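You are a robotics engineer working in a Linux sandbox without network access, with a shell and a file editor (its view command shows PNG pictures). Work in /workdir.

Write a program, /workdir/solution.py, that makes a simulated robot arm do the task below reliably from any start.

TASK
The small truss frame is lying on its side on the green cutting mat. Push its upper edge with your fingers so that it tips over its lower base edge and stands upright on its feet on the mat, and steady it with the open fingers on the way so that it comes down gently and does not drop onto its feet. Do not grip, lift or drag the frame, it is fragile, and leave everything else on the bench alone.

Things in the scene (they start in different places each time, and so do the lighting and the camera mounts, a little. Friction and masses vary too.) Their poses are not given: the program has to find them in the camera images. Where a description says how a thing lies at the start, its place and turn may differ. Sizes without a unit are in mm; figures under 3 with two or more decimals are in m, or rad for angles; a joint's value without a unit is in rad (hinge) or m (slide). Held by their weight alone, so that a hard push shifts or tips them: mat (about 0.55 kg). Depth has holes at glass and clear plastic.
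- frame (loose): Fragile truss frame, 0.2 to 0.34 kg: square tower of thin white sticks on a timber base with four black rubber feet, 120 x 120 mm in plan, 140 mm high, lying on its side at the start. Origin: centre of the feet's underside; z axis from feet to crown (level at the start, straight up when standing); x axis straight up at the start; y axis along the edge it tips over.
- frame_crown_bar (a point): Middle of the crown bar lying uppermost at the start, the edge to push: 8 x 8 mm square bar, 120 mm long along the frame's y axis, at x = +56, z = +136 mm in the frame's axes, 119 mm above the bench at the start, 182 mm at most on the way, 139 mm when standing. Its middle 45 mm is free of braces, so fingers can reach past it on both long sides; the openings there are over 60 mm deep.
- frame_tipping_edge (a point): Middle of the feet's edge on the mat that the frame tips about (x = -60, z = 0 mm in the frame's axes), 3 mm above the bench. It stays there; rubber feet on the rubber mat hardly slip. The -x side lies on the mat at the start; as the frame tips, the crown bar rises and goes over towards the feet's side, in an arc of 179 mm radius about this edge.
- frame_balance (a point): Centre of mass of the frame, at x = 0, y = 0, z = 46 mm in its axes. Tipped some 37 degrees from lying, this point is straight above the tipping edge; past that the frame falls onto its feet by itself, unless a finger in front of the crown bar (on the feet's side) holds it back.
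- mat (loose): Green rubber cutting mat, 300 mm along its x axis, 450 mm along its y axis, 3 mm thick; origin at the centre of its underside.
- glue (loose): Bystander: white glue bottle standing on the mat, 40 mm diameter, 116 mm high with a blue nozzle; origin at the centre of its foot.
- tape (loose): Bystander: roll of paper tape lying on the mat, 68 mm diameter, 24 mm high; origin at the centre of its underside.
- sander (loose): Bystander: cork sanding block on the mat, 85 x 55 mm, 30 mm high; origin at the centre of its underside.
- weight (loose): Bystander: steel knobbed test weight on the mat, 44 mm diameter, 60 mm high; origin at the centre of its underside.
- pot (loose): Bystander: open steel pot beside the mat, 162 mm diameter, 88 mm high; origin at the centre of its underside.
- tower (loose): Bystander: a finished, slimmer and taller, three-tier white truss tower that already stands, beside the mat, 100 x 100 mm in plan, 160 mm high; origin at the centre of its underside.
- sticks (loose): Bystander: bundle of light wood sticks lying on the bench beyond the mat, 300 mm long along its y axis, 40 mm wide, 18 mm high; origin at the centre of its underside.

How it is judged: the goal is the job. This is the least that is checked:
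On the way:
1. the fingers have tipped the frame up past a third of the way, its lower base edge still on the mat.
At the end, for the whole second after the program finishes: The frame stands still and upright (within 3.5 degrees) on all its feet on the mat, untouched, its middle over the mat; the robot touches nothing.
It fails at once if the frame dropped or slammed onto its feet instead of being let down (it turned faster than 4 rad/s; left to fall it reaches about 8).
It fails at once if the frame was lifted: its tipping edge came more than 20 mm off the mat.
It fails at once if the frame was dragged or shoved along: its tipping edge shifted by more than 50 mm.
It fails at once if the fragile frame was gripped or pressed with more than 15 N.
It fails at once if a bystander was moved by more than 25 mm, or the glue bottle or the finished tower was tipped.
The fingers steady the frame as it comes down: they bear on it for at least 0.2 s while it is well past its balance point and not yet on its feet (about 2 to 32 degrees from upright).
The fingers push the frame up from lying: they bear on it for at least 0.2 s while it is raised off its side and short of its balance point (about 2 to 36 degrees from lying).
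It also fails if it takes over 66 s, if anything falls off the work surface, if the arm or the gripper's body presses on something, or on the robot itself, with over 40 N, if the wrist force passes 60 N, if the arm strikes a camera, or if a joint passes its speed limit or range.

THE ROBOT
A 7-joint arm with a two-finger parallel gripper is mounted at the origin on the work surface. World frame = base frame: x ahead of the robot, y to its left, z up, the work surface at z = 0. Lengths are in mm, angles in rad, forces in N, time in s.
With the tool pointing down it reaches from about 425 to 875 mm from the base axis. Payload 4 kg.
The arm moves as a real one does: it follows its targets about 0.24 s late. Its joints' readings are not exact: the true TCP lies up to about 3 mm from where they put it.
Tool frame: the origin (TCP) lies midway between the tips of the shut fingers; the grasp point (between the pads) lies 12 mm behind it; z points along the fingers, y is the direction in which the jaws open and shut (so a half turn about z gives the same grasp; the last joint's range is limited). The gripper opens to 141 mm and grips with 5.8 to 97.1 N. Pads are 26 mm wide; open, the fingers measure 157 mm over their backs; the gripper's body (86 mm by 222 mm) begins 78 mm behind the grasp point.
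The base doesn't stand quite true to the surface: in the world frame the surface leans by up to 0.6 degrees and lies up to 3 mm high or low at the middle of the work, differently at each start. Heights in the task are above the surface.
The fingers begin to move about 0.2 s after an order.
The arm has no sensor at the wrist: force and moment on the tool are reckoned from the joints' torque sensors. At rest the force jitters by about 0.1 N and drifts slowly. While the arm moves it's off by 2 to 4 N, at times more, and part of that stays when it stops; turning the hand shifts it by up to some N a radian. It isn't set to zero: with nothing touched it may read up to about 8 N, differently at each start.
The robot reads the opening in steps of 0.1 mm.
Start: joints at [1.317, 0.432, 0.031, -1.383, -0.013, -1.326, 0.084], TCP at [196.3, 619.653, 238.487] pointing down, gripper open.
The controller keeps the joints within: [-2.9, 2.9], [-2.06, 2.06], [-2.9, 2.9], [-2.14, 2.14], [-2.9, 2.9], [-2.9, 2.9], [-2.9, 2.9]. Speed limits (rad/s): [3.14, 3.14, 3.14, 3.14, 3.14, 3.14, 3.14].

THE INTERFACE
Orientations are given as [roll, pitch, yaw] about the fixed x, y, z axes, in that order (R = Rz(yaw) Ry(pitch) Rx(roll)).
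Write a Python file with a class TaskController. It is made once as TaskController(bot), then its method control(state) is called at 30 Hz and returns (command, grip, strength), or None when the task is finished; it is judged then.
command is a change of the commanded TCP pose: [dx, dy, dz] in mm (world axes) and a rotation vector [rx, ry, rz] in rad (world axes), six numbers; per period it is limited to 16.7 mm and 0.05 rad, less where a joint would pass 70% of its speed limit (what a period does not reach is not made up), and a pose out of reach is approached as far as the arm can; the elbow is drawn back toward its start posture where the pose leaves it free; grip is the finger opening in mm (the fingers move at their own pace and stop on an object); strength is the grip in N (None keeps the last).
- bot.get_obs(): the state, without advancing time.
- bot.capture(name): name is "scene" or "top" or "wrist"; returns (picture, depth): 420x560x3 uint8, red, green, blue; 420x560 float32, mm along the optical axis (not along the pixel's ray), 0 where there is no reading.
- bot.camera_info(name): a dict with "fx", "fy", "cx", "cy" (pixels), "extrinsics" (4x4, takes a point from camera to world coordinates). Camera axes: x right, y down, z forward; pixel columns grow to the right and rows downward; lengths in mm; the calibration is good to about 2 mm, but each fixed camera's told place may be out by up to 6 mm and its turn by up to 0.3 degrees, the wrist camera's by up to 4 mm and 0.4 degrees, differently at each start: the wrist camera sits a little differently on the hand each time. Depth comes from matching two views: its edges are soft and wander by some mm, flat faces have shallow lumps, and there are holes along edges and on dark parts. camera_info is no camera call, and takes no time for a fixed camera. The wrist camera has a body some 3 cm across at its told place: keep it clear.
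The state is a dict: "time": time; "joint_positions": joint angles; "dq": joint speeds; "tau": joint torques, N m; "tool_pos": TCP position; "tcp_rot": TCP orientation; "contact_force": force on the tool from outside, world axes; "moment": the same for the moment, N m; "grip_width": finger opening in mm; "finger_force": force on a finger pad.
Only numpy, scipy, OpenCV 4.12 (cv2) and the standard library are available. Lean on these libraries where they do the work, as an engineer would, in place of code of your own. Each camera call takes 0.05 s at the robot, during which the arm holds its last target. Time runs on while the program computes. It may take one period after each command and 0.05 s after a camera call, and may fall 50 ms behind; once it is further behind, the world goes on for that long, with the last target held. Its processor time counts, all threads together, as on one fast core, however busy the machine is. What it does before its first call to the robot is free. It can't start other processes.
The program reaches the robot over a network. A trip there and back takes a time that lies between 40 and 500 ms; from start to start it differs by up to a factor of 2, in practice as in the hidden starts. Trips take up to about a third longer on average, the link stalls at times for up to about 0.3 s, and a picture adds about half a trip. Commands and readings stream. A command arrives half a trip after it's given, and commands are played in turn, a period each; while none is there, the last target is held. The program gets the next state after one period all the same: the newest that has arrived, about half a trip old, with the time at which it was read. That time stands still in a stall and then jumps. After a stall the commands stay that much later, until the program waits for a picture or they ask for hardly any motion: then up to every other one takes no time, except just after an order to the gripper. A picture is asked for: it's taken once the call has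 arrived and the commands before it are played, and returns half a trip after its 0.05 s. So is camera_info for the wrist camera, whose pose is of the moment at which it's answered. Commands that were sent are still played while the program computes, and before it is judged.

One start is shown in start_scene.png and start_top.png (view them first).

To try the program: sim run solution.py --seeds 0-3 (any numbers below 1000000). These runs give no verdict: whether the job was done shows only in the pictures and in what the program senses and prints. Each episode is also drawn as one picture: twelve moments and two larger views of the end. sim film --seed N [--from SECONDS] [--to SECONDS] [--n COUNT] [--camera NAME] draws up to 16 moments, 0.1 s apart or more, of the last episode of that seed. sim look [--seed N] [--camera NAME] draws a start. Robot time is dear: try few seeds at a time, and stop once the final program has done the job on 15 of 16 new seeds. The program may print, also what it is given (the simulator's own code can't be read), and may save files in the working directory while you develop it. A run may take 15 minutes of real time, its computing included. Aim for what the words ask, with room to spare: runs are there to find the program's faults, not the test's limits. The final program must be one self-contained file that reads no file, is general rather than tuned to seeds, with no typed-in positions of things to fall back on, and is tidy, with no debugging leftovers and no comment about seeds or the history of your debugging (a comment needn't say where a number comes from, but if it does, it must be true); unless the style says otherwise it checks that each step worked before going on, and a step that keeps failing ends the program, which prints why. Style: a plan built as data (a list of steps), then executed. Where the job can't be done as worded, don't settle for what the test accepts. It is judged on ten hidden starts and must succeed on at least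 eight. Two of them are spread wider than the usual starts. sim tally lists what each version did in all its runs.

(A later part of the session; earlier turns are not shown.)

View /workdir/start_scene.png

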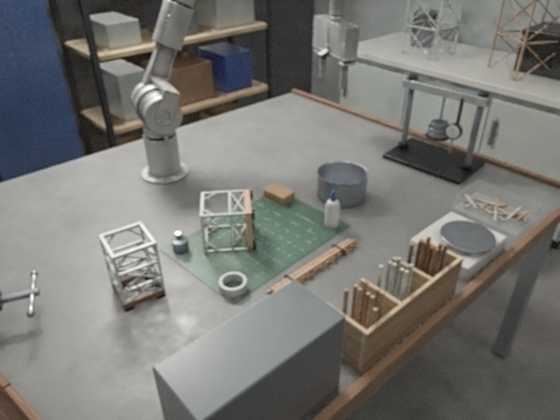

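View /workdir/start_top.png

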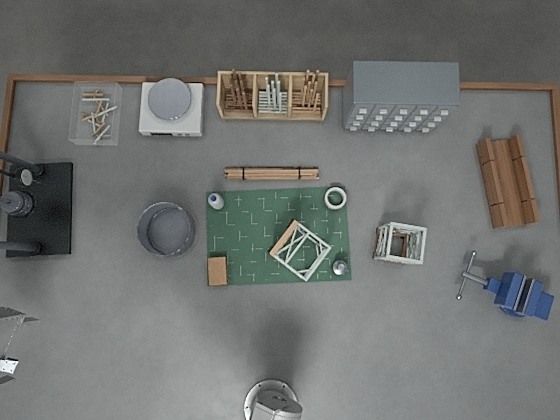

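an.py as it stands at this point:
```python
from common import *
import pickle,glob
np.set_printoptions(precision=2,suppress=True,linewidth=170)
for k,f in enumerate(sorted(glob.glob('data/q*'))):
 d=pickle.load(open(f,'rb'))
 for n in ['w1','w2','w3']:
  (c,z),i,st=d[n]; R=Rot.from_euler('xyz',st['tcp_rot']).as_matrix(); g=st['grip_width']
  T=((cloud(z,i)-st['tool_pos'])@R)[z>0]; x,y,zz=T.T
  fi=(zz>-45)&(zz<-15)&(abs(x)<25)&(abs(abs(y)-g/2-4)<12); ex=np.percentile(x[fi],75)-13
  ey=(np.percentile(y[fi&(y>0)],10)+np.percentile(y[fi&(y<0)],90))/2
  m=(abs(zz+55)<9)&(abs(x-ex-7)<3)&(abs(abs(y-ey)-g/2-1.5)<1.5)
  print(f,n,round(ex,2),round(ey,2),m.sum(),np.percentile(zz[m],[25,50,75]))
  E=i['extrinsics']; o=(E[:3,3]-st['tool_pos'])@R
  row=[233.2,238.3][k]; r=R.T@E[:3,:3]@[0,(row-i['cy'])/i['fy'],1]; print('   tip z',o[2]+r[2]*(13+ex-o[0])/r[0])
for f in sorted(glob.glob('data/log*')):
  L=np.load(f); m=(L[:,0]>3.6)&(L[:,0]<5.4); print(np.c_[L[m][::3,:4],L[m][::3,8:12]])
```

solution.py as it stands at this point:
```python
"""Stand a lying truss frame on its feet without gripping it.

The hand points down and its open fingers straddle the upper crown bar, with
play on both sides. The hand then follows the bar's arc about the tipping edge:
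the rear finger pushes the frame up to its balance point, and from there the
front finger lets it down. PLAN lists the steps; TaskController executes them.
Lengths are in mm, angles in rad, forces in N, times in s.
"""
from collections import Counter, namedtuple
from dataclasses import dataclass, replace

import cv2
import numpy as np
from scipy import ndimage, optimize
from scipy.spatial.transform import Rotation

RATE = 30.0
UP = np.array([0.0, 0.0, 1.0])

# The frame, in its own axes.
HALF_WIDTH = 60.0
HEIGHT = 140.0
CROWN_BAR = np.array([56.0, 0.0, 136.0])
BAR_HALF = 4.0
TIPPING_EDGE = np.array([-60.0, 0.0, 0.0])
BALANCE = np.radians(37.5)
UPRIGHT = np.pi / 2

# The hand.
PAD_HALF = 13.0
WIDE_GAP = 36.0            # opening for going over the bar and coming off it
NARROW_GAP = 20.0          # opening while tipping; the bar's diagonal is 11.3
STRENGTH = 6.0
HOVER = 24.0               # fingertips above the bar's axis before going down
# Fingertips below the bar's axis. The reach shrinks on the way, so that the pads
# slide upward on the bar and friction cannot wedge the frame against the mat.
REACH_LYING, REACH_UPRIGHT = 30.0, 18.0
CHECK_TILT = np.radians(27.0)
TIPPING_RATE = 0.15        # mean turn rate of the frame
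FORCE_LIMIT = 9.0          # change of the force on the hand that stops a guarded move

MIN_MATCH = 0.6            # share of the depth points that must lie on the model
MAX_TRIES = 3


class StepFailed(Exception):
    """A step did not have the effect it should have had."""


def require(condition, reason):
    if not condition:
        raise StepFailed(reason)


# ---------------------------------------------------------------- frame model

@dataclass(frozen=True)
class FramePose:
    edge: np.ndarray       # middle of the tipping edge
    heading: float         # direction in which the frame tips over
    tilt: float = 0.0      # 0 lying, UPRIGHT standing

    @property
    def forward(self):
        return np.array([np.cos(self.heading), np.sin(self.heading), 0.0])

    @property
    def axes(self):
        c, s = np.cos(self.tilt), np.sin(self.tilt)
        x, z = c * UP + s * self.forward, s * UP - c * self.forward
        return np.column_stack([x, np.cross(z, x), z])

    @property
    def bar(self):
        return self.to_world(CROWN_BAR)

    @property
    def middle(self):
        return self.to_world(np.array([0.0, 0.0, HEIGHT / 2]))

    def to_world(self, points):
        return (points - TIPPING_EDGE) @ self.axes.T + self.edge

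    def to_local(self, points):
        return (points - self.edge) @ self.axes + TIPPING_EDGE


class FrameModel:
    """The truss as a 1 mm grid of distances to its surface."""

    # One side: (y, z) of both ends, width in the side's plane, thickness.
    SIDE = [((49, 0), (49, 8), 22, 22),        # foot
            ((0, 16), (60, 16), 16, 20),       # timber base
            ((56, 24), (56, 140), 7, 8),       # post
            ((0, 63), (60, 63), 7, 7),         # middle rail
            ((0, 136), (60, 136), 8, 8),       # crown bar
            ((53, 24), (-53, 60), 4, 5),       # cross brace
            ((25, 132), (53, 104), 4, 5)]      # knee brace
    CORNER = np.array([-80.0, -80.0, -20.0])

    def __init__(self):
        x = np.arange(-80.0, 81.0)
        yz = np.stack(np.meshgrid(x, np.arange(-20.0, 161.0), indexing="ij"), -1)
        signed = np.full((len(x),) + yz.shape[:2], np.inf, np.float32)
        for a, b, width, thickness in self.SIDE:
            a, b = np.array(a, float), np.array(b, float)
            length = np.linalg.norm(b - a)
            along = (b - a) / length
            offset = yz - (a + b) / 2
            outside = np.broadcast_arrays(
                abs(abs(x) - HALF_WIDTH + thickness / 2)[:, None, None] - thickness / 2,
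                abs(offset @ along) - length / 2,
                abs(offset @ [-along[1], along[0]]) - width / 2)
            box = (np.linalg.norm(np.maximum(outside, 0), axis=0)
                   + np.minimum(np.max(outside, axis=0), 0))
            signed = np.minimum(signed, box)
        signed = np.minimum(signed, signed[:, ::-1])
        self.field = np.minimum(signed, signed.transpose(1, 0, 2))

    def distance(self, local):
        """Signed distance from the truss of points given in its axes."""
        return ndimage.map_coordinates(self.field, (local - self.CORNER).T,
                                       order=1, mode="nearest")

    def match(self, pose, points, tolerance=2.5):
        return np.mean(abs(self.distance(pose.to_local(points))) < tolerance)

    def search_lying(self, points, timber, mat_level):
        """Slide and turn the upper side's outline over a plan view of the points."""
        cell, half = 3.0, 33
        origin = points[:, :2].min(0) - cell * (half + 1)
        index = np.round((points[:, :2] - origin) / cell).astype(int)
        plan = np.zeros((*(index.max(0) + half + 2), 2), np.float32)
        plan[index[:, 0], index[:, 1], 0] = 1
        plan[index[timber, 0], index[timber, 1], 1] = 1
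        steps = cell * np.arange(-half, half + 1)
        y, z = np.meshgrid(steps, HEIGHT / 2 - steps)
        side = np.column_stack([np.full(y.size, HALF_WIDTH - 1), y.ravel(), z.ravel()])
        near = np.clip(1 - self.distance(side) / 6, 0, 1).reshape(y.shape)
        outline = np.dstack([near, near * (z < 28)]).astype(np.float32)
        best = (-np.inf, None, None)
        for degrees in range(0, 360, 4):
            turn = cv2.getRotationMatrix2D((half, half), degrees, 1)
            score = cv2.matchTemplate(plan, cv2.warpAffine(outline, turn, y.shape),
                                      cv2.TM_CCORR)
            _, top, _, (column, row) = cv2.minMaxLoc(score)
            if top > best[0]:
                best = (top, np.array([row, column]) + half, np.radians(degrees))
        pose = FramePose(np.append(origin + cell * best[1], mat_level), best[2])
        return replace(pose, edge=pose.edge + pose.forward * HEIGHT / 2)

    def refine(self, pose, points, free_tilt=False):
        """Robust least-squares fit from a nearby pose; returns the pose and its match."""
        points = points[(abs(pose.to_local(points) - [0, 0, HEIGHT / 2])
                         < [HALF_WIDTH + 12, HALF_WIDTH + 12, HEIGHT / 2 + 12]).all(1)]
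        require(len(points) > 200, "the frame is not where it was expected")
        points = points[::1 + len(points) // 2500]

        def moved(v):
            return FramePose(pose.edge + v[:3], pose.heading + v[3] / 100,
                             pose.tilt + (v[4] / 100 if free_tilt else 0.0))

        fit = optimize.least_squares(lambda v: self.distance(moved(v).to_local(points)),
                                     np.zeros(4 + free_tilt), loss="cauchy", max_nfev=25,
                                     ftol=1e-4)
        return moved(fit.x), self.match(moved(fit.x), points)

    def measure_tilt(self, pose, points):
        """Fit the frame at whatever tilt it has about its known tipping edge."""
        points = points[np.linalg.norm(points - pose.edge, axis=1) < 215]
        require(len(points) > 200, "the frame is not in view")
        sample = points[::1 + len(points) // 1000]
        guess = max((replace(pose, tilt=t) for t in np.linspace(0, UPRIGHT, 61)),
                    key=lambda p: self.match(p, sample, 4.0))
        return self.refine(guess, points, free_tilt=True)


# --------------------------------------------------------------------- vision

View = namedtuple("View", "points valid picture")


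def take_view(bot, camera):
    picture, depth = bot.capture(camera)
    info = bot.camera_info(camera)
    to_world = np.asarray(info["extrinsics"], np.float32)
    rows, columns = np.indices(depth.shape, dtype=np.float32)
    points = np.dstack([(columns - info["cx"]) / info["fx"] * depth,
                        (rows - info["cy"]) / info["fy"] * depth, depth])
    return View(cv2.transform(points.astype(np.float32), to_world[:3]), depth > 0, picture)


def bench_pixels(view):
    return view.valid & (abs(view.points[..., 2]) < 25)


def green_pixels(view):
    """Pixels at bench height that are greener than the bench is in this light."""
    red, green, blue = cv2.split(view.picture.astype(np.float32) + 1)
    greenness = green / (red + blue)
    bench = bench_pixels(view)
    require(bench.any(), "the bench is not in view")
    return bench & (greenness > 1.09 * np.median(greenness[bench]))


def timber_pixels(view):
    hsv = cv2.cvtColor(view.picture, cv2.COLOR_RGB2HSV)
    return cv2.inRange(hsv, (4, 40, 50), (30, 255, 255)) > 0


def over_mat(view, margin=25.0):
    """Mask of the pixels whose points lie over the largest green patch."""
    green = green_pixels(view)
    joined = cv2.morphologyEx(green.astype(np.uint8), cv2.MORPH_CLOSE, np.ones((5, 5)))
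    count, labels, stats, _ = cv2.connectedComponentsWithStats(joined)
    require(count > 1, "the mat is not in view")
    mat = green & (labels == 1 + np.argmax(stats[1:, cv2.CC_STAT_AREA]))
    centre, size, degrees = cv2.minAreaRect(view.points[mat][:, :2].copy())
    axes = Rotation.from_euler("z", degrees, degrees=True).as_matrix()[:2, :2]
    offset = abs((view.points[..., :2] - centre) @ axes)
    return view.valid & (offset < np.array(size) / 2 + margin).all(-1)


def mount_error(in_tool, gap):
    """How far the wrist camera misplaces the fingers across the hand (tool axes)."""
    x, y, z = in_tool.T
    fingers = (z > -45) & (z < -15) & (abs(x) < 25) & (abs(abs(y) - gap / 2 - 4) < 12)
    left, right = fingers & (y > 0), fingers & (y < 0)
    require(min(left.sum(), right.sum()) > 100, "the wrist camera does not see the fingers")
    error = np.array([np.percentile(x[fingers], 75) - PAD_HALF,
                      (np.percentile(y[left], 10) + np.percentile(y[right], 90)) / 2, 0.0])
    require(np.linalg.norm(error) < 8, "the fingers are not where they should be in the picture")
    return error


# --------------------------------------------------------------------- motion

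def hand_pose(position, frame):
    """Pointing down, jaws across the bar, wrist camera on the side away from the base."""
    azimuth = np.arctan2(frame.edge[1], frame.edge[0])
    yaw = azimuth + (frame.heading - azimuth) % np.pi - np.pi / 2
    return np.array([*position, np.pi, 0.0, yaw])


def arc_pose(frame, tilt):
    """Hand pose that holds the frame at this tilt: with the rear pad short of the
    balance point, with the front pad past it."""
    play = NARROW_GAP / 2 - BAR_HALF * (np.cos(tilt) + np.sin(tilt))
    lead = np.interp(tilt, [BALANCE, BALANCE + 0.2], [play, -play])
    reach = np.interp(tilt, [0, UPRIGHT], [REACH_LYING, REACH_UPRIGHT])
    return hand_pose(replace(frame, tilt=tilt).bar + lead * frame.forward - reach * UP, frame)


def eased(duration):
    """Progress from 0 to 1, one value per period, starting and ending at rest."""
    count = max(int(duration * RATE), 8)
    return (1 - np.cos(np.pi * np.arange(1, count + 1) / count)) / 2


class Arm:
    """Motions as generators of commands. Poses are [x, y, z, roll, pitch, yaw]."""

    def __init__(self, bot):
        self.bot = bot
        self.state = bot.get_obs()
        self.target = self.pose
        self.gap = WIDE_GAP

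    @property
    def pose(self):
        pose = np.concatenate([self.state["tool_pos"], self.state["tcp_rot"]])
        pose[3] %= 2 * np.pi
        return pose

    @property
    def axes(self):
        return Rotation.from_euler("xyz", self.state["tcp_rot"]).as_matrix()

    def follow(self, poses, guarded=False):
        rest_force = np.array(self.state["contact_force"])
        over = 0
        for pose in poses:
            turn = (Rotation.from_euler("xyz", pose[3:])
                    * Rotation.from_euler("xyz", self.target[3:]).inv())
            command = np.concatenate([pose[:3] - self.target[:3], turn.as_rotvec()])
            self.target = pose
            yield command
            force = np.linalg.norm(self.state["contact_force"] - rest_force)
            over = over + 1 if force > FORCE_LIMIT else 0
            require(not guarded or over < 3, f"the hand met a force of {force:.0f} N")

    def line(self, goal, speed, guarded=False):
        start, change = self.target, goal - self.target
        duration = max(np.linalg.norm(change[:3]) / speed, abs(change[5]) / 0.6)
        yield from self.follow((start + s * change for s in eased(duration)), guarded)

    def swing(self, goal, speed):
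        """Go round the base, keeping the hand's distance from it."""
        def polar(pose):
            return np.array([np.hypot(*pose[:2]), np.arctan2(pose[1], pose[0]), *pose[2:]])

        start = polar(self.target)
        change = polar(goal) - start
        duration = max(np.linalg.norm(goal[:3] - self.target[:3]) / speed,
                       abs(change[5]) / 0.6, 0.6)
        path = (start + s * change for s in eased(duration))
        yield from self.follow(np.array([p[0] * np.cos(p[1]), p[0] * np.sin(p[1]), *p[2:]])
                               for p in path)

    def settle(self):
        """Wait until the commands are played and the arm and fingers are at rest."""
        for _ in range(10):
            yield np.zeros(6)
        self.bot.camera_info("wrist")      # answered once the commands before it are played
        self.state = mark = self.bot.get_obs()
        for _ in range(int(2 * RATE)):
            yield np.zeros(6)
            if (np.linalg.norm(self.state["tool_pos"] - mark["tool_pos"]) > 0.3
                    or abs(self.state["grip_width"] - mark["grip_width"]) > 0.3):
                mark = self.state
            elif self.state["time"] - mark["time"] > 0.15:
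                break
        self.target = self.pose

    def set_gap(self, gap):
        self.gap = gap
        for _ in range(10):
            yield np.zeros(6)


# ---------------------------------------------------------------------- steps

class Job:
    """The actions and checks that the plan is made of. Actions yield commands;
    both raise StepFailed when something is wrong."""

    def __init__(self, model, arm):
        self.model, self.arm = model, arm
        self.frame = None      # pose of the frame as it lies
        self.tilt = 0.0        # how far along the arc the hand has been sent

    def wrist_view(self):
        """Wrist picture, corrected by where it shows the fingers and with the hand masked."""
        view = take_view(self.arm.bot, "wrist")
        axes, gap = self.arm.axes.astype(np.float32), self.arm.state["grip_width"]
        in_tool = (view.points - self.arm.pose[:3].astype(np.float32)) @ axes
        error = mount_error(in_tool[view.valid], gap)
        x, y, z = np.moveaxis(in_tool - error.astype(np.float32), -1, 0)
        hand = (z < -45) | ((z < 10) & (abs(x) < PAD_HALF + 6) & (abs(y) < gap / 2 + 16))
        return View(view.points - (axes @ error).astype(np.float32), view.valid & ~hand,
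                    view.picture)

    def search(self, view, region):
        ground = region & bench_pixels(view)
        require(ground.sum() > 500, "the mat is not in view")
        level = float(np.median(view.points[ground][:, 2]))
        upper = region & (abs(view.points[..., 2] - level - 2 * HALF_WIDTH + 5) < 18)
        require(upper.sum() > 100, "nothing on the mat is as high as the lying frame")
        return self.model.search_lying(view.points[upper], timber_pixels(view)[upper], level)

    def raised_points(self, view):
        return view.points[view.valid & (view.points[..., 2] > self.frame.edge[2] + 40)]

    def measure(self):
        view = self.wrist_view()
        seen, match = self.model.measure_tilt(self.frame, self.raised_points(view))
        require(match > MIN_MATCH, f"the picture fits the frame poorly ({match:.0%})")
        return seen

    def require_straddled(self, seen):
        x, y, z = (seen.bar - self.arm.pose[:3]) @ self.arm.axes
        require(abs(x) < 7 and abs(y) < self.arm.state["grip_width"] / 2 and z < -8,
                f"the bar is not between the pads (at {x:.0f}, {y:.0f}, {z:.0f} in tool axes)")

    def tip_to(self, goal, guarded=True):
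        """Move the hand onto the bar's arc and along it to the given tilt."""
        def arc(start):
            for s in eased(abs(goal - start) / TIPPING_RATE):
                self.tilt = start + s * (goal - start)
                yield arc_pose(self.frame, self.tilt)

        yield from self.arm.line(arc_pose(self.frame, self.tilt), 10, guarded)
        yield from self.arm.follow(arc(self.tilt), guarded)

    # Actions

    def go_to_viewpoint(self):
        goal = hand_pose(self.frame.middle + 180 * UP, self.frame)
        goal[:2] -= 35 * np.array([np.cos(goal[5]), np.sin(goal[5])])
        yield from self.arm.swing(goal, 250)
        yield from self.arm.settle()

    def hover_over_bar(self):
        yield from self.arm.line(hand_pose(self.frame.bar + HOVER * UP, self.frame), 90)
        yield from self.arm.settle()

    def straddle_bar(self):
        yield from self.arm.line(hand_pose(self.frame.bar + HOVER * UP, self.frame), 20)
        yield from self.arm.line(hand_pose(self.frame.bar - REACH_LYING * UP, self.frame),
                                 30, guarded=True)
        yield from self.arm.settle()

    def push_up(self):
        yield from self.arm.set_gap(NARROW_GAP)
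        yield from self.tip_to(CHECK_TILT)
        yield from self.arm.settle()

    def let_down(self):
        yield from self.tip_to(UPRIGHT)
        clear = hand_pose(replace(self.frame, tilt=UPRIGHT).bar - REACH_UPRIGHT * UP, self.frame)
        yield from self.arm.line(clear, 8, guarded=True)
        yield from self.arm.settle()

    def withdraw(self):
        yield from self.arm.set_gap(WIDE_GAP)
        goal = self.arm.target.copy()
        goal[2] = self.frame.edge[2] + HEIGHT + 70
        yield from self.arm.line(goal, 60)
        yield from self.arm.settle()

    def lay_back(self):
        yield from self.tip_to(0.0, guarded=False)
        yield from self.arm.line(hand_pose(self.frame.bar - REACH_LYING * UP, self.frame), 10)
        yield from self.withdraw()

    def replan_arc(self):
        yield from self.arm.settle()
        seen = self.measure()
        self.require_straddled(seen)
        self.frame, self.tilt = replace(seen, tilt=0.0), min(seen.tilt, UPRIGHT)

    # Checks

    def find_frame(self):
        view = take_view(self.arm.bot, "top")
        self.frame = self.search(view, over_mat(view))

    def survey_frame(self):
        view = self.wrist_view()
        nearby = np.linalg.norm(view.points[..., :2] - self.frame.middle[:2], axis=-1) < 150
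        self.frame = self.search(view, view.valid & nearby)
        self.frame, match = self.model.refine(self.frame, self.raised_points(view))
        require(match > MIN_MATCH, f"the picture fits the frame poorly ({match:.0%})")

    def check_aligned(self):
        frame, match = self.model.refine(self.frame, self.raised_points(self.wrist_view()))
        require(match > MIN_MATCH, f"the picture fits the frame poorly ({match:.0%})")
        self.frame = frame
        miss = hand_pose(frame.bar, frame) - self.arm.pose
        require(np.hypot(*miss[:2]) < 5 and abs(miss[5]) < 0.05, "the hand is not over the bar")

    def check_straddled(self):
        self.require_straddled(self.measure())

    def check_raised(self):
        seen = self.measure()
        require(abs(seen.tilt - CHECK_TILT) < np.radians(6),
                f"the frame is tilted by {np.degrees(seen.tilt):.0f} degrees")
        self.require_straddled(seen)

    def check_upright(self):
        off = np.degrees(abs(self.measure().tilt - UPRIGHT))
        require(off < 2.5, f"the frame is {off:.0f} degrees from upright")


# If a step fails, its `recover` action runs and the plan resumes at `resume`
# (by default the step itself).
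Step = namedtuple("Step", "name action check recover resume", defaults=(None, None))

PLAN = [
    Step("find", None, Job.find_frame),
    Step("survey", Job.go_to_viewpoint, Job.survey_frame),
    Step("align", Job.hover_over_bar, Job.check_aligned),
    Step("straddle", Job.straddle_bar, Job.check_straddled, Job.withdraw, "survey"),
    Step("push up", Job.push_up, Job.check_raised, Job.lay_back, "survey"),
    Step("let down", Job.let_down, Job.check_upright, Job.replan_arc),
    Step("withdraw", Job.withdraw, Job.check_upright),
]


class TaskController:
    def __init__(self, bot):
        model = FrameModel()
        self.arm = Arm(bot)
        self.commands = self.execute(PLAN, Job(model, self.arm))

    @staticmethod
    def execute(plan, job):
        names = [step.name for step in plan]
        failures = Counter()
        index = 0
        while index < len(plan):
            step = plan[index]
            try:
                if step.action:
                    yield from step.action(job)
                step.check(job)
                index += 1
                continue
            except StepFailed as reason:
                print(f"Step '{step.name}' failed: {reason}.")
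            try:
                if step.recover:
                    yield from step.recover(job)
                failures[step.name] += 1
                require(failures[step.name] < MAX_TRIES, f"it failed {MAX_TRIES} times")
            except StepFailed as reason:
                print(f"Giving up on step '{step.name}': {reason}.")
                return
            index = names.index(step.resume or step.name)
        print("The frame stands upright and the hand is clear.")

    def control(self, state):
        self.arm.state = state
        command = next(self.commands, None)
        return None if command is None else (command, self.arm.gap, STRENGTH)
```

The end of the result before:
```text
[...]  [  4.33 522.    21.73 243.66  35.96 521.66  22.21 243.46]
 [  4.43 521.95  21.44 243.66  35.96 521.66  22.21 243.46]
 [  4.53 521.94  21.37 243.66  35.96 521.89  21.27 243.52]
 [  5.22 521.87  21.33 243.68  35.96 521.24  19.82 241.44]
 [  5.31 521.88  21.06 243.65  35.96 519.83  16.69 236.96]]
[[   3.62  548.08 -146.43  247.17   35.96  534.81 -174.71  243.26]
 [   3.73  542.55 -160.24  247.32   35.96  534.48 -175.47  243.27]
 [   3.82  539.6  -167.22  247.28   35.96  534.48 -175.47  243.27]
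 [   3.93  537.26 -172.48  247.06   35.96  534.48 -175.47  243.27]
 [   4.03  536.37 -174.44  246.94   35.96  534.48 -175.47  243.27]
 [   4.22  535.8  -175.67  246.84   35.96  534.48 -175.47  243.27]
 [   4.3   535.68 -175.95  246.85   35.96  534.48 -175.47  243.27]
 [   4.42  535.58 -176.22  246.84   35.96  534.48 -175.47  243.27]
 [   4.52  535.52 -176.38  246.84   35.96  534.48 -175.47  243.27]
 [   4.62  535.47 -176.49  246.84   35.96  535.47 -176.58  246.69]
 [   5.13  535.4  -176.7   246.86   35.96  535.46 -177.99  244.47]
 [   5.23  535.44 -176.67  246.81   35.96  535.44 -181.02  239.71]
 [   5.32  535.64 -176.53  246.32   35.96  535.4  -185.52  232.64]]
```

```bash
cd /workdir; python3 - <<'E'
s=open('solution.py').read()
def rep(a,b):
    global s
    assert s.count(a)==1,a
    s=s.replace(a,b)
def between(a,b,new):
    global s
    i=s.index(a); j=s.index(b,i); s=s[:i]+new+s[j:]
rep('''PAD_HALF = 13.0
''','''PAD_HALF = 13.0
PAD_LENGTH = 20.0          # above this the finger is recessed, and the bar would hook there
PLATE_TOP = -53.0          # tool z of the step on the fingers' inner sides, seen by the camera
''')
between("# Fingertips below the bar's axis.","CHECK_TILT",'''
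# The arc, at these tilts of the frame. Friction must not wedge the frame between
# pad and mat: so the fingertips' reach past the bar's axis shrinks (the pads slide
# upward on the bar), and the hand leans over with the frame as it comes down.
ARC_TILTS = (0.0, BALANCE, UPRIGHT)
ARC_REACH = (18.0, 13.0, 11.5)
ARC_LEAN = (0.0, 0.0, np.radians(15.0))
RUN_UP = -0.05             # the arc starts early, with the bar midway between the pads
''')
rep('''FORCE_LIMIT = 9.0          # change of the force on the hand that stops a guarded move
''','''FORCE_LIMIT = 9.0          # change of the force on the hand that stops a guarded move
PAD_LIMIT = 3.0            # pad force that does the same
MAX_SLIP = 20.0            # shift of the tipping edge beyond which nothing more is tried
''')
between("def mount_error","# --------------------------------------------------------------------- motion",'''def mount_error(in_tool, gap):
    """How far the wrist camera misplaces the empty fingers, in tool axes."""
    x, y, z = in_tool.T
    fingers = (z > -45) & (z < -15) & (abs(x) < 25) & (abs(abs(y) - gap / 2 - 4) < 12)
    left, right = fingers & (y > 0), fingers & (y < 0)
    require(min(left.sum(), right.sum()) > 100, "the wrist camera does not see the fingers")
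    dx = np.percentile(x[fingers], 75) - PAD_HALF
    dy = (np.percentile(y[left], 10) + np.percentile(y[right], 90)) / 2
    step = ((abs(z - PLATE_TOP) < 9) & (abs(x - dx - 7) < 3)
            & (abs(abs(y - dy) - gap / 2 - 1.5) < 1.5))
    require(step.sum() > 50, "the wrist camera does not see the finger plates")
    error = np.array([dx, dy, np.median(z[step]) - PLATE_TOP], np.float32)
    require(np.linalg.norm(error) < 10, "the fingers are out of place in the wrist picture")
    return error


''')
between("def hand_pose","def eased",'''def hand_pose(position, frame, lean=0.0):
    """Pointing down, jaws across the bar, wrist camera on the side away from the base;
    `lean` turns the hand the way the frame tips."""
    azimuth = np.arctan2(frame.edge[1], frame.edge[0])
    yaw = azimuth + (frame.heading - azimuth) % np.pi - np.pi / 2
    return np.array([*position, np.pi - lean * np.sin(frame.heading - yaw), 0.0, yaw])


def arc_pose(frame, tilt, touching=True):
    """Hand pose that holds the frame at this tilt: with the rear pad short of the
    balance point, with the front pad past it. If not touching, the bar is midway."""
    lean = np.interp(tilt, ARC_TILTS, ARC_LEAN)
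    reach = np.interp(tilt, ARC_TILTS, ARC_REACH)
    play = NARROW_GAP / 2 - BAR_HALF * (np.cos(tilt - lean) + abs(np.sin(tilt - lean)))
    lead = np.interp(tilt, [BALANCE, BALANCE + 0.2], [play, -play]) if touching else 0.0
    across = np.cos(lean) * frame.forward - np.sin(lean) * UP
    along = -np.sin(lean) * frame.forward - np.cos(lean) * UP
    return hand_pose(replace(frame, tilt=tilt).bar + lead * across + reach * along, frame, lean)


''')
rep('''            over = over + 1 if force > FORCE_LIMIT else 0
            require(not guarded or over < 3, f"the hand met a force of {force:.0f} N")''',
'''            pad = self.state["finger_force"]
            over = over + 1 if force > FORCE_LIMIT or pad > PAD_LIMIT else 0
            require(not guarded or over < 3,
                    f"the hand met resistance ({force:.0f} N, {pad:.1f} N on a pad)")''')
rep("abs(change[5]) / 0.6)\n        yield from self.follow((start","abs(change[3:]).max() / 0.6)\n        yield from self.follow((start")
rep('''        self.tilt = 0.0        # how far along the arc the hand has been sent

    def wrist_view(self):
        """Wrist picture, corrected by where it shows the fingers and with the hand masked."""''',
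'''        self.tilt = RUN_UP     # how far along the arc the hand has been sent
        self.mount = None      # the wrist camera's error

    def wrist_view(self, calibrate=False):
        """Wrist picture, corrected for the camera's error and with the hand masked."""''')
between("        error = mount_error(in_tool[view","    def search(self",'''        if calibrate:
            self.mount = mount_error(in_tool[view.valid], gap)
        x, y, z = np.moveaxis(in_tool - self.mount, -1, 0)
        hand = (z < -45) | ((z < 10) & (abs(x) < PAD_HALF + 6) & (abs(y) < gap / 2 + 16))
        return View(view.points - axes @ self.mount, view.valid & ~hand, view.picture)

''')
between("    def require_straddled","    def tip_to",'''    def require_straddled(self, seen, max_reach=PAD_LENGTH):
        x, y, z = (seen.bar - self.arm.pose[:3]) @ self.arm.axes
        require(abs(x) < 7 and abs(y) < self.arm.state["grip_width"] / 2 and 4 < -z < max_reach,
                f"the bar is not between the pads (at {x:.0f}, {y:.0f}, {z:.0f} in tool axes)")

''')
rep('''        yield from self.arm.line(hand_pose(self.frame.bar - REACH_LYING * UP, self.frame),
                                 30, guarded=True)
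''','''        self.tilt = RUN_UP
        yield from self.arm.line(arc_pose(self.frame, self.tilt), 30, guarded=True)
''')
rep('''        clear = hand_pose(replace(self.frame, tilt=UPRIGHT).bar - REACH_UPRIGHT * UP, self.frame)
        yield from self.arm.line(clear, 8, guarded=True)''','''        yield from self.arm.line(arc_pose(self.frame, UPRIGHT, touching=False), 8, guarded=True)''')
rep('''        yield from self.tip_to(0.0, guarded=False)
        yield from self.arm.line(hand_pose(self.frame.bar - REACH_LYING * UP, self.frame), 10)
''','''        yield from self.tip_to(RUN_UP, guarded=False)
''')
rep('''        self.require_straddled(seen)
        self.frame, self.tilt''','''        self.require_straddled(seen)
        require(np.linalg.norm(seen.edge - self.start_edge) < MAX_SLIP, "the frame is sliding")
        self.frame, self.tilt''')
rep("        self.tilt = RUN_UP     #","        self.start_edge = None\n        self.tilt = RUN_UP     #")
rep('''        view = self.wrist_view()
        nearby''','''        view = self.wrist_view(calibrate=True)
        nearby''')
rep('''        frame, match = self.model.refine(self.frame, self.raised_points(self.wrist_view()))''','''        view = self.wrist_view(calibrate=True)
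        frame, match = self.model.refine(self.frame, self.raised_points(view))''')
rep("        self.frame = frame\n","        self.frame, self.start_edge = frame, frame.edge\n")
rep("self.require_straddled(self.measure())","self.require_straddled(self.measure(), max_reach=PAD_LENGTH + 9)")
rep('''    def check_upright(self):
        off = np.degrees(abs(self.measure().tilt - UPRIGHT))
        require(off < 2.5, f"the frame is {off:.0f} degrees from upright")
''','''    def check_standing_free(self):
        off = np.degrees(abs(self.measure().tilt - UPRIGHT))
        require(off < 3, f"the frame is {off:.0f} degrees from upright")
        require(self.arm.state["finger_force"] < 0.1, "the frame still leans on a finger")
''')
s=s.replace("Job.check_upright","Job.check_standing_free")
open('solution.py','w').write(s)
w=open('wrap.txt').read()
w=w.replace("if not s.views: print('mount',e)","print('mount',e)")
w=w.replace("        super().__init__(bot)","""        global take_view
        t0=take_view; s.vs=[]
        def take_view(*a):
            v=t0(*a); s.vs.append((v,s.arm.state)); return v
        super().__init__(bot)""")
w=w.replace("            m=L[:,8]<21","            pickle.dump(s.vs,open('data/views%d.pkl'%(int(_t.time()*1000)%10**7),'wb'))\n            m=L[:,8]<21")
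open('wrap.txt','w').write(w)
E
mkdir -p old; mv data/log* old; cat solution.py wrap.txt > dev.py; sim run dev.py --seeds 2-3;  python3 -c "
import numpy as np,glob
np.set_printoptions(precision=2,suppress=True,linewidth=150)
for f in sorted(glob.glob('data/log*')):
  L=np.load(f);print(f); m=(L[:,0]>11)&(L[:,0]<28);print(L[m][::6,7])
"
```

```text
seed 2: ran (29.44 s, 0.38 s of it while the program computed)
  peaks (forces smoothed over 0.04 s; joint_speed as a share of its limit): {'wrist_N': 3.13, 'joint_speed': 0.12}
  printed:
    search [596.3  45.7   3.5] 44
    mount [-4.8 -1.  -0. ]
    search [586.   44.7  -1.2] 44
    t=4.5 match 0.79 [585.9  43.7  -1.2] [44.6  0. ] bar [ 30.   74.3 128.9]
    mount [-3.4  0.5  0.2]
    t=8.0 match 0.85 [587.7  44.7  -1. ] [44.5  0. ] bar [-0.  -2.4 23.9]
    t=11.0 match 0.86 [587.3  44.1  -1.8] [44.5  0.4] bar [  0.5   0.4 -25.2]
    t=15.9 match 0.86 [587.4  44.6  -1. ] [44.7 27.1] bar [  0.2   4.8 -14.5]
    t=25.0 match 0.86 [586.4  44.9   0.3] [44.7 90. ] bar [ -1.9   0.6 -12.4]
    t=27.9 match 0.81 [586.2  44.5   0.1] [44.7 90. ] bar [ -1.6 -20.8  69.6]
    The frame stands upright and the hand is clear.
    maxdF 4.4 pad 1.12 j4 -1.94
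seed 3: ran (29.15 s, 0.41 s of it while the program computed)
  peaks (forces smoothed over 0.04 s; joint_speed as a share of its limit): {'wrist_N': 5.28, 'joint_speed': 0.19}
  printed:
    search [ 596.6 -127.9    3.3] 64
    mount [-0.3  0.1 -3. ]
    search [ 594.2 -122.    -2.1] 64
    t=4.6 match 0.79 [ 593.1 -121.2   -2.5] [64.7  0. ] bar [ 28.7  60.5 133.7]
    mount [-0.1 -0.2 -2.9]
    t=7.9 match 0.87 [ 592.6 -121.4   -2.3] [64.2  0. ] bar [-1.6  0.1 23.8]
    t=10.9 match 0.84 [ 593.  -121.1   -2.6] [64.4 -0.2] bar [  0.7   0.2 -24.3]
    t=15.8 match 0.86 [ 592.7 -120.6   -2.3] [64.4 26.6] bar [ -0.1   4.9 -13.8]
    t=24.9 match 0.84 [ 592.  -121.    -2.5] [64.1 89.5] bar [ -0.6   1.1 -11.9]
    t=27.5 match 0.80 [ 592.4 -121.    -2.3] [64.2 89.5] bar [ -0.3 -20.8  69.7]
    The frame stands upright and the hand is clear.
    maxdF 5.5 pad 1.75 j4 -1.72
seed 2 drawn, picture: /workdir/pics/film_8_2.png
seed 3 drawn, picture: /workdir/pics/film_8_3.png
2 run
data/log4934513.npy
[0.   0.   0.   0.   0.   0.   0.   0.   0.   0.22 0.21 0.78 1.35 1.65 1.6  1.   0.   0.09 0.1  0.09 0.21 0.2  0.2  0.19 0.19 0.18 0.18 0.18 0.17
 0.15 0.05 0.05 0.04 0.03 0.02 0.   0.   0.06 0.07 0.09 0.11 0.12 0.14 0.16 0.18 0.19 0.2  0.22 0.23 0.24 0.25 0.26 0.27 0.27 0.28 0.27 0.28 0.28
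 0.28 0.28 0.28 0.   0.   0.   0.   0.   0.   0.   0.   0.   0.   0.   0.   0.   0.   0.   0.   0.  ]
data/log4934790.npy
[0.   0.   0.   0.   0.   0.   0.   0.   0.   0.25 0.61 0.55 0.68 0.93 1.12 0.82 0.13 0.3  0.3  0.28 0.24 0.22 0.15 0.17 0.2  0.18 0.2  0.17 0.16
 0.07 0.07 0.07 0.1  0.09 0.05 0.02 0.   0.   0.1  0.08 0.1  0.11 0.14 0.16 0.18 0.2  0.22 0.23 0.25 0.26 0.28 0.29 0.3  0.31 0.32 0.33 0.32 0.33
 0.33 0.34 0.34 0.34 0.12 0.   0.   0.   0.   0.   0.   0.   0.   0.   0.   0.   0.   0.   0.   0.   0.  ]
```

```bash
cd /workdir; python3 -c "
import numpy as np,glob
np.set_printoptions(precision=2,suppress=True,linewidth=150)
for f,e,h in zip(sorted(glob.glob('data/log*')),([592.6,-121.4,-2.3],[587.7,44.7,-1]),(64.2,44.5)):
  L=np.load(f);print(f); m=(L[:,0]>12.2)&(L[:,0]<15);L=L[m][::3]
  h=np.radians(h);u=(L[:,1:3]-e[:2])@[np.cos(h),np.sin(h)]
  th=np.linspace(-.1,.7,200); ub=-136*np.cos(th)+116*np.sin(th); hb=116*np.cos(th)+136*np.sin(th)
  cu=ub-4*np.cos(th)-4*np.sin(th); ch=hb+4*np.sin(th)-4*np.cos(th)
  print(np.c_[L[:,0],np.degrees(np.interp(u-10,cu,th)),np.interp(u-10,cu,ch)-(L[:,3]-e[2]),L[:,7],L[:,6]])
"
```

View /workdir/pics/film_8_2.png

```text
data/log4934513.npy
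[[12.21 -2.92 13.16  0.   -0.25]
 [12.3  -2.7  13.26  0.   -0.45]
 [12.41 -2.44 13.24  0.    0.36]
 [12.51 -2.24 12.97  0.   -1.12]
 [12.61 -1.87 12.94  0.   -1.66]
 [12.71 -1.07 13.47  0.   -1.  ]
 [12.81 -0.09 13.59  0.    0.72]
 [12.91  0.76 13.34  0.22 -2.11]
 [12.99  1.44 12.93  0.22 -1.91]
 [13.1   2.3  12.14  0.22 -1.33]
 [13.21  3.12 11.3   0.21 -1.15]
 [13.31  3.84 10.48  0.22 -1.12]
 [13.4   5.07 10.6   0.78  0.  ]
 [13.51  6.57 10.68  1.26  1.74]
 [13.61  7.92 10.7   1.35  0.36]
 [13.71  9.21 10.69  1.38  1.04]
 [13.81 10.57 10.74  1.65  2.87]
 [13.91 11.86 10.73  1.62  2.3 ]
 [14.01 13.17 10.72  1.6   2.83]
 [14.1  14.36 10.71  1.59  2.8 ]
 [14.19 15.96 11.66  1.    2.46]
 [14.31 20.22 17.47  0.44 -0.51]
 [14.41 22.8  19.36  0.   -0.28]
 [14.51 22.59 17.03  0.1  -0.78]
 [14.61 22.51 14.9   0.09 -1.46]
 [14.71 22.64 13.28  0.1  -1.42]
 [14.8  22.93 12.25  0.1  -1.51]
 [14.89 23.37 11.65  0.09 -1.  ]
 [14.93 23.65 11.56  0.09 -1.15]
 [14.93 23.65 11.56  0.09 -1.15]]
data/log4934790.npy
[[12.22 -3.24 13.54  0.   -3.17]
 [12.32 -3.09 13.47  0.   -3.39]
 [12.43 -2.94 13.34  0.   -3.68]
 [12.53 -3.09 12.49  0.   -3.97]
 [12.62 -2.94 11.76  0.   -4.38]
 [12.73 -2.   12.02  0.   -4.58]
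 [12.83 -1.1  12.3   0.   -3.67]
 [12.93 -0.17 12.69  0.   -4.39]
 [13.03  0.53 12.25  0.26 -5.88]
 [13.13  1.54 12.18  0.42 -4.9 ]
 [13.22  2.44 12.23  0.59 -4.69]
 [13.32  3.72 12.3   0.62 -4.31]
 [13.43  5.07 12.34  0.55 -4.72]
 [13.52  6.13 12.36  0.57 -3.95]
 [13.63  7.66 12.39  0.66 -3.92]
 [13.73  9.   12.39  0.7  -4.62]
 [13.82 10.14 12.42  0.78 -3.52]
 [13.93 11.83 12.51  1.02 -3.53]
 [14.02 13.01 12.54  1.11 -3.66]
 [14.13 14.69 12.54  1.08 -1.76]
 [14.23 16.13 12.5   0.91 -3.63]
 [14.32 17.43 12.4   0.63 -3.33]
 [14.43 18.8  12.21  0.26 -5.15]
 [14.53 20.03 11.82  0.13 -4.52]
 [14.62 21.08 11.92  0.25 -4.08]
 [14.73 22.01 12.01  0.4  -4.43]
 [14.82 22.8  12.22  0.32 -4.  ]
 [14.93 23.67 12.43  0.28 -4.2 ]]
```

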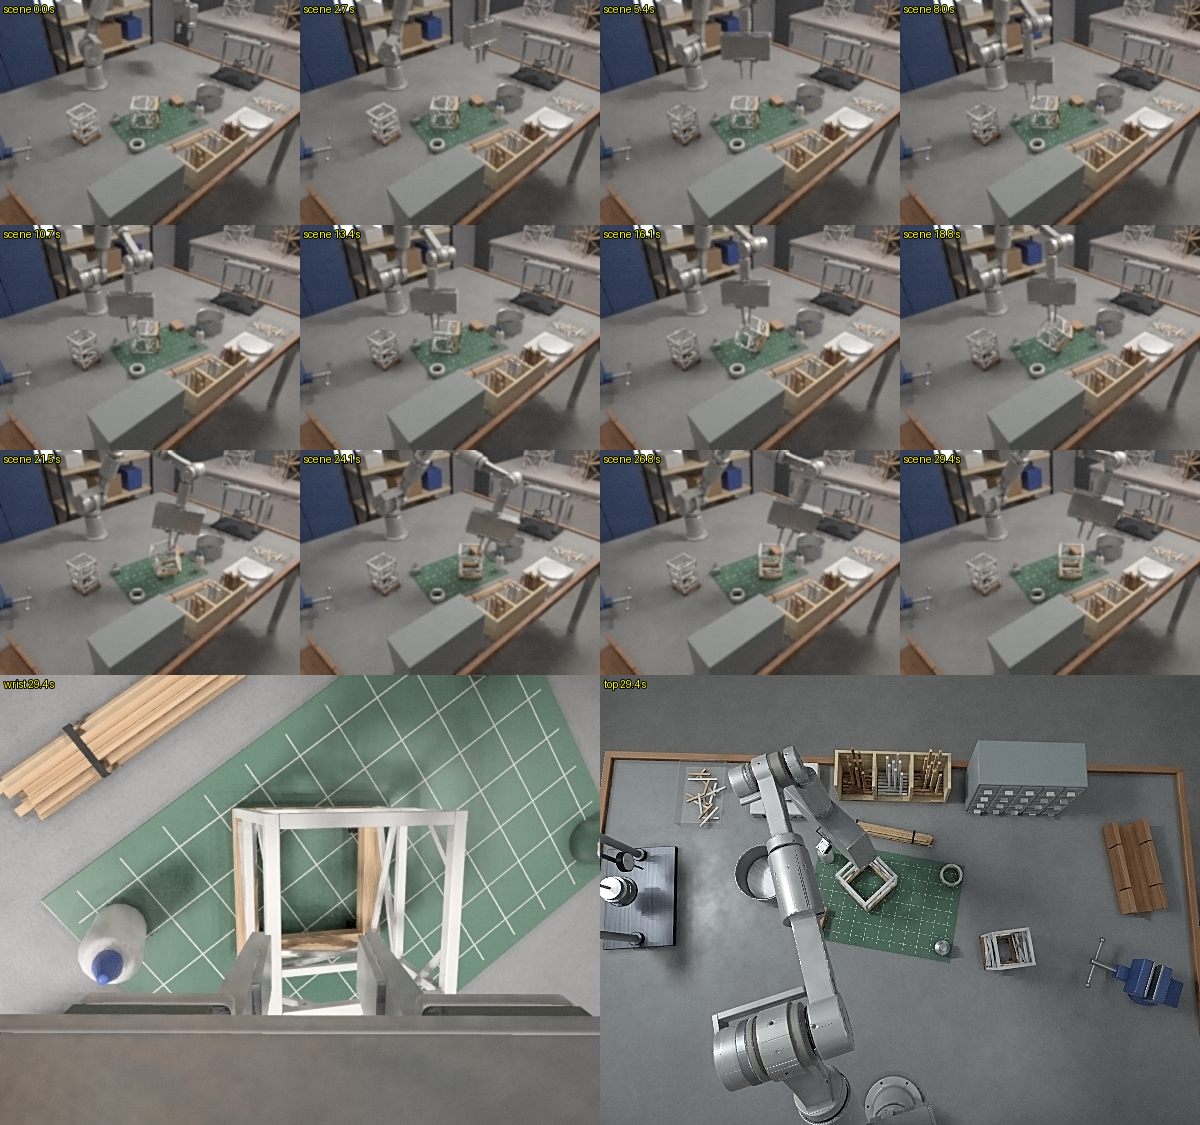

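```bash
cd /workdir; python3 - <<'E'
s=open('solution.py').read()
def rep(a,b):
    global s
    assert s.count(a)==1,a
    s=s.replace(a,b)
i=s.index("# The arc, at these"); j=s.index("RUN_UP = ")
s=s[:i]+'''# Near both ends of the arc, friction could wedge the frame between pad and mat.
# There the fingertips' reach past the bar's axis shrinks, so that the pads slide
# upward on the bar; on the way down the hand also leans over with the frame.
ARC_TILTS = np.radians([0.0, 22.0, 37.5, 60.0, 90.0])
ARC_REACH = np.array([21.0, 11.5, 11.0, 13.0, 11.5])
ARC_LEAN = np.radians([0.0, 0.0, 0.0, 6.5, 15.0])
'''+s[j:]
rep("PAD_LENGTH + 9","PAD_LENGTH + 12")
open('solution.py','w').write(s)
E
cat > an.py <<'E'
from solution import *
import solution,pickle,glob
np.set_printoptions(precision=2,suppress=True,linewidth=170)
class U(pickle.Unpickler):
    def find_class(s,m,n): return View if n=='View' else super().find_class(m,n)
ims=[]
for f in sorted(glob.glob('data/views*')):
  vs=U(open(f,'rb')).load()
  for v,st in vs[1:]:
    R=Rot=Rotation.from_euler('xyz',st['tcp_rot']).as_matrix(); T=((v.points-st['tool_pos'])@R)
    b=T[350:400,230:330][v.valid[350:400,230:330]]
    print(f,st['time'],np.median(b,0),np.abs(st['dq']).max().round(3))
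E
python3 an.py; ls data
```

```text
data/views4934513.pkl 4.6167 [  26.79   -4.92 -133.33] 0.09
data/views4934513.pkl 7.925 [  26.76   -5.17 -133.34] 0.038
data/views4934513.pkl 10.8667 [  26.76   -5.1  -132.95] 0.012
data/views4934513.pkl 15.8333 [  26.79   -5.21 -133.36] 0.002
data/views4934513.pkl 24.8583 [  26.74   -5.14 -133.31] 0.003
data/views4934513.pkl 27.5167 [  26.79   -5.09 -133.43] 0.001
data/views4934790.pkl 4.525 [  21.81   -6.6  -127.89] 0.071
data/views4934790.pkl 8.0083 [  23.45   -5.23 -127.95] 0.035
data/views4934790.pkl 11.0167 [  23.56   -4.97 -127.73] 0.008
data/views4934790.pkl 15.9417 [  23.62   -5.04 -127.91] 0.007
data/views4934790.pkl 25.0 [  23.44   -5.17 -127.98] 0.001
data/views4934790.pkl 27.85 [  23.47   -5.06 -128.03] 0.001
log4934513.npy
log4934790.npy
p0_83142.pkl
p1_83344.pkl
q392937.pkl
q393121.pkl
views4934513.pkl
views4934790.pkl
```

```bash
cd /workdir; python3 - <<'E'
s=open('solution.py').read()
a='''                    or abs(self.state["grip_width"] - mark["grip_width"]) > 0.3):'''
assert a in s
s=s.replace(a,'''                    or abs(self.state["grip_width"] - mark["grip_width"]) > 0.3
                    or np.abs(self.state["dq"]).max() > 0.04):''')
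open('solution.py','w').write(s)
E
mv data/log* data/views* old; cat solution.py wrap.txt > dev.py; sim run dev.py --seeds 3-7;  python3 -c "
import numpy as np,glob
np.set_printoptions(precision=2,suppress=True,linewidth=170)
for f in sorted(glob.glob('data/log*')):
  L=np.load(f);print(f); m=np.nonzero(L[:,7]>0)[0];print(L[m[0]:m[-1]:6,7])
"
```

```text
seed 3: ran (31.11 s, 0.38 s of it while the program computed)
  peaks (forces smoothed over 0.04 s; joint_speed as a share of its limit): {'wrist_N': 3.48, 'joint_speed': 0.19}
  printed:
    search [ 596.6 -127.9    3.3] 64
    mount [-0.2 -0.2 -2.8]
    search [ 592.1 -122.8   -1.9] 64
    t=6.1 match 0.77 [ 592.2 -121.    -2.4] [64.8  0. ] bar [ 28.2  61.7 133.6]
    mount [-0.3 -0.1 -2.9]
    t=9.9 match 0.85 [ 593.  -121.5   -2.1] [64.1  0. ] bar [-1.1 -1.  23.8]
    t=12.8 match 0.84 [ 593.3 -121.3   -2.6] [64.2 -0.2] bar [  0.5   0.2 -27. ]
    t=17.8 match 0.86 [ 593.  -120.6   -2.3] [64.4 26.7] bar [  0.1   4.7 -10.9]
    t=26.9 match 0.86 [ 592.1 -120.9   -2.4] [64.1 89.5] bar [ -1.2   1.  -11.9]
    t=29.5 match 0.82 [ 592.2 -121.    -2.2] [63.9 89.5] bar [ -0.7 -20.9  69.9]
    The frame stands upright and the hand is clear.
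    maxdF 5.3 pad 1.34 j4 -1.73
seed 4: ran (30.78 s, 0.45 s of it while the program computed)
  peaks (forces smoothed over 0.04 s; joint_speed as a share of its limit): {'wrist_N': 1.53, 'joint_speed': 0.18}
  printed:
    search [584.9 -70.3  -2.1] 56
    mount [0.9 0.  1.3]
    search [586.2 -66.7   4.9] 56
    t=6.0 match 0.79 [586.4 -67.    4. ] [54.7  0. ] bar [ 27.6  63.4 118.2]
    mount [ 0.8 -0.1  1.3]
    t=9.4 match 0.86 [586.6 -68.    3.6] [54.3  0. ] bar [-0.3  0.7 24.4]
    t=12.3 match 0.83 [586.1 -69.3   2. ] [54.3  0.7] bar [  0.5   0.2 -27.9]
    t=17.2 match 0.85 [586.5 -68.7   3. ] [54.4 27.1] bar [  0.4   4.9 -10.1]
    t=26.4 match 0.86 [586.6 -69.1   3. ] [53.6 90.4] bar [  2.   -0.3 -10.9]
    t=29.1 match 0.82 [587.  -69.7   3.8] [53.6 90.5] bar [  3.1 -22.1  71.2]
    The frame stands upright and the hand is clear.
    maxdF 4.9 pad 0.45 j4 -1.84
seed 5: ran (29.45 s, 0.43 s of it while the program computed)
  peaks (forces smoothed over 0.04 s; joint_speed as a share of its limit): {'wrist_N': 1.57, 'joint_speed': 0.14}
  printed:
    search [513.5 -58.7  -2.6] 48
    mount [2.4 0.9 0.8]
    search [511.9 -58.4  -1.5] 48
    t=6.0 match 0.79 [511.3 -58.2  -1.4] [48.3  0. ] bar [ 31.6  68.8 125.7]
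    mount [2.5 0.8 1.1]
    t=8.6 match 0.87 [511.8 -57.6  -1.6] [48.3  0. ] bar [ 0.2 -0.5 24.2]
    t=11.4 match 0.84 [512.3 -58.1  -2.1] [48.   0.1] bar [ -0.   -0.3 -27.8]
    t=16.3 match 0.85 [512.  -57.9  -1.3] [48.4 27. ] bar [  0.4   5.  -11.5]
    t=25.4 match 0.86 [510.9 -57.8  -0.7] [48.2 89.9] bar [ -0.3   1.  -12.5]
    t=27.9 match 0.80 [511.1 -58.9  -0.6] [48.3 90. ] bar [  0.7 -20.6  69.8]
    The frame stands upright and the hand is clear.
    maxdF 3.6 pad 0.39 j4 -2.02
seed 6: ran (30.12 s, 0.41 s of it while the program computed)
  peaks (forces smoothed over 0.04 s; joint_speed as a share of its limit): {'wrist_N': 5.17, 'joint_speed': 0.16}
  printed:
    search [517.5  35.9   4.8] 76
    mount [-0.6  0.9 -3.5]
    search [519.9  38.9   3.3] 72
    t=5.7 match 0.78 [518.7  38.8   3.2] [73.  0.] bar [ 24.6  61.8 125.9]
    mount [-0.7  1.  -3.7]
    t=9.1 match 0.85 [518.4  39.2   2.9] [73.4  0. ] bar [ 0.4 -0.4 24.2]
    t=11.9 match 0.83 [518.8  38.6   2.1] [73.3  0.3] bar [  0.4   0.2 -27.8]
    t=16.9 match 0.87 [518.9  38.7   2.5] [73.4 27.1] bar [  0.6   4.6 -11.1]
    t=26.0 match 0.86 [518.5  37.2   2.8] [73.5 90.2] bar [  0.3   1.2 -10.6]
    t=28.6 match 0.81 [518.7  37.1   3. ] [73.6 90.1] bar [  0.5 -20.5  71.1]
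    The frame stands upright and the hand is clear.
    maxdF 4.4 pad 1.49 j4 -1.95
seed 7: ran (30.41 s, 0.36 s of it while the program computed)
  peaks (forces smoothed over 0.04 s; joint_speed as a share of its limit): {'wrist_N': 4.17, 'joint_speed': 0.17}
  printed:
    search [585.6  89.4   4.9] 108
    mount [-0.6 -1.1 -1.9]
    search [581.1  91.9   2. ] 108
    t=5.6 match 0.79 [581.   92.4   1.8] [109.4   0. ] bar [ 35.6  60.6 127.4]
    mount [-1.2 -1.4 -2.3]
    t=8.8 match 0.87 [581.1  92.4   1.9] [109.7   0. ] bar [-0.2 -0.2 23.1]
    t=11.8 match 0.84 [582.2  93.1   1.2] [109.3  -0. ] bar [  1.4   0.2 -26.3]
    t=16.9 match 0.86 [581.6  92.6   1.7] [109.5  26.9] bar [  0.    5.3 -11.1]
    t=26.1 match 0.87 [582.1  92.2   2.4] [109.3  89.9] bar [  2.2   0.5 -12.3]
    t=28.9 match 0.82 [582.3  91.7   2.4] [109.4  89.8] bar [  1.8 -20.9  70.1]
    The frame stands upright and the hand is clear.
    maxdF 4.2 pad 0.40 j4 -1.73
seed 3 drawn, picture: /workdir/pics/film_13_3.png
seed 4 drawn, picture: /workdir/pics/film_13_4.png
seed 5 drawn, picture: /workdir/pics/film_13_5.png
seed 6 drawn, picture: /workdir/pics/film_13_6.png
seed 7 drawn, picture: /workdir/pics/film_13_7.png
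5 run
data/log5032355.npy
[0.01 0.29 0.27 0.24 0.22 0.2  0.18 0.16 0.14 0.13 0.11 0.1  0.1  0.2  0.22 0.1  0.1  0.1  0.18 0.17 0.15 0.14 0.08 0.07 0.05 0.07 0.04 0.01 0.   0.07 0.09 0.11 0.13
 0.15 0.18 0.22 0.26 0.28 0.26 0.28 0.29 0.31 0.32 0.33 0.35 0.36 0.36 0.37 0.37 0.37 0.37 0.38 0.37 0.06]
data/log5033075.npy
[0.   0.3  1.26 1.49 1.44 1.35 0.73 0.21 0.17 0.16 0.14 0.12 0.11 0.11 0.11 0.12 0.16 0.19 0.2  0.16 0.1  0.09 0.14 0.16 0.12 0.09 0.04 0.01 0.   0.   0.08 0.09 0.14
 0.13 0.16 0.18 0.21 0.24 0.25 0.27 0.29 0.31 0.32 0.34 0.35 0.36 0.37 0.38 0.4  0.47 0.49 0.48 0.42 0.41 0.1 ]
data/log5033683.npy
[0.19 0.24 0.22 0.21 0.19 0.17 0.16 0.14 0.12 0.11 0.1  0.09 0.08 0.08 0.08 0.2  0.19 0.19 0.2  0.18 0.17 0.16 0.11 0.1  0.09 0.06 0.03 0.   0.   0.08 0.08 0.1  0.12
 0.14 0.16 0.19 0.21 0.22 0.23 0.25 0.27 0.39 0.42 0.41 0.35 0.32 0.32 0.32 0.33 0.33 0.35 0.36 0.33 0.07]
data/log5034154.npy
[0.21 0.22 0.21 0.81 1.27 1.33 1.23 0.78 0.19 0.11 0.1  0.09 0.09 0.12 0.12 0.12 0.15 0.15 0.15 0.17 0.1  0.06 0.06 0.05 0.09 0.07 0.04 0.01 0.   0.58 0.06 0.14 0.09
 0.11 0.13 0.16 0.19 0.21 0.21 0.22 0.23 0.24 0.25 0.26 0.26 0.27 0.28 0.28 0.29 0.29 0.29 0.28 0.29 0.01]
data/log5056087.npy
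[0.27 0.24 0.23 0.21 0.2  0.17 0.16 0.14 0.13 0.16 0.09 0.09 0.09 0.15 0.15 0.17 0.07 0.08 0.08 0.1  0.08 0.12 0.13 0.11 0.09 0.07 0.04 0.02 0.   0.   0.06 0.08 0.1
 0.11 0.13 0.16 0.19 0.2  0.21 0.22 0.33 0.37 0.39 0.38 0.32 0.3  0.3  0.31 0.31 0.32 0.32 0.32 0.32 0.32 0.29]
```

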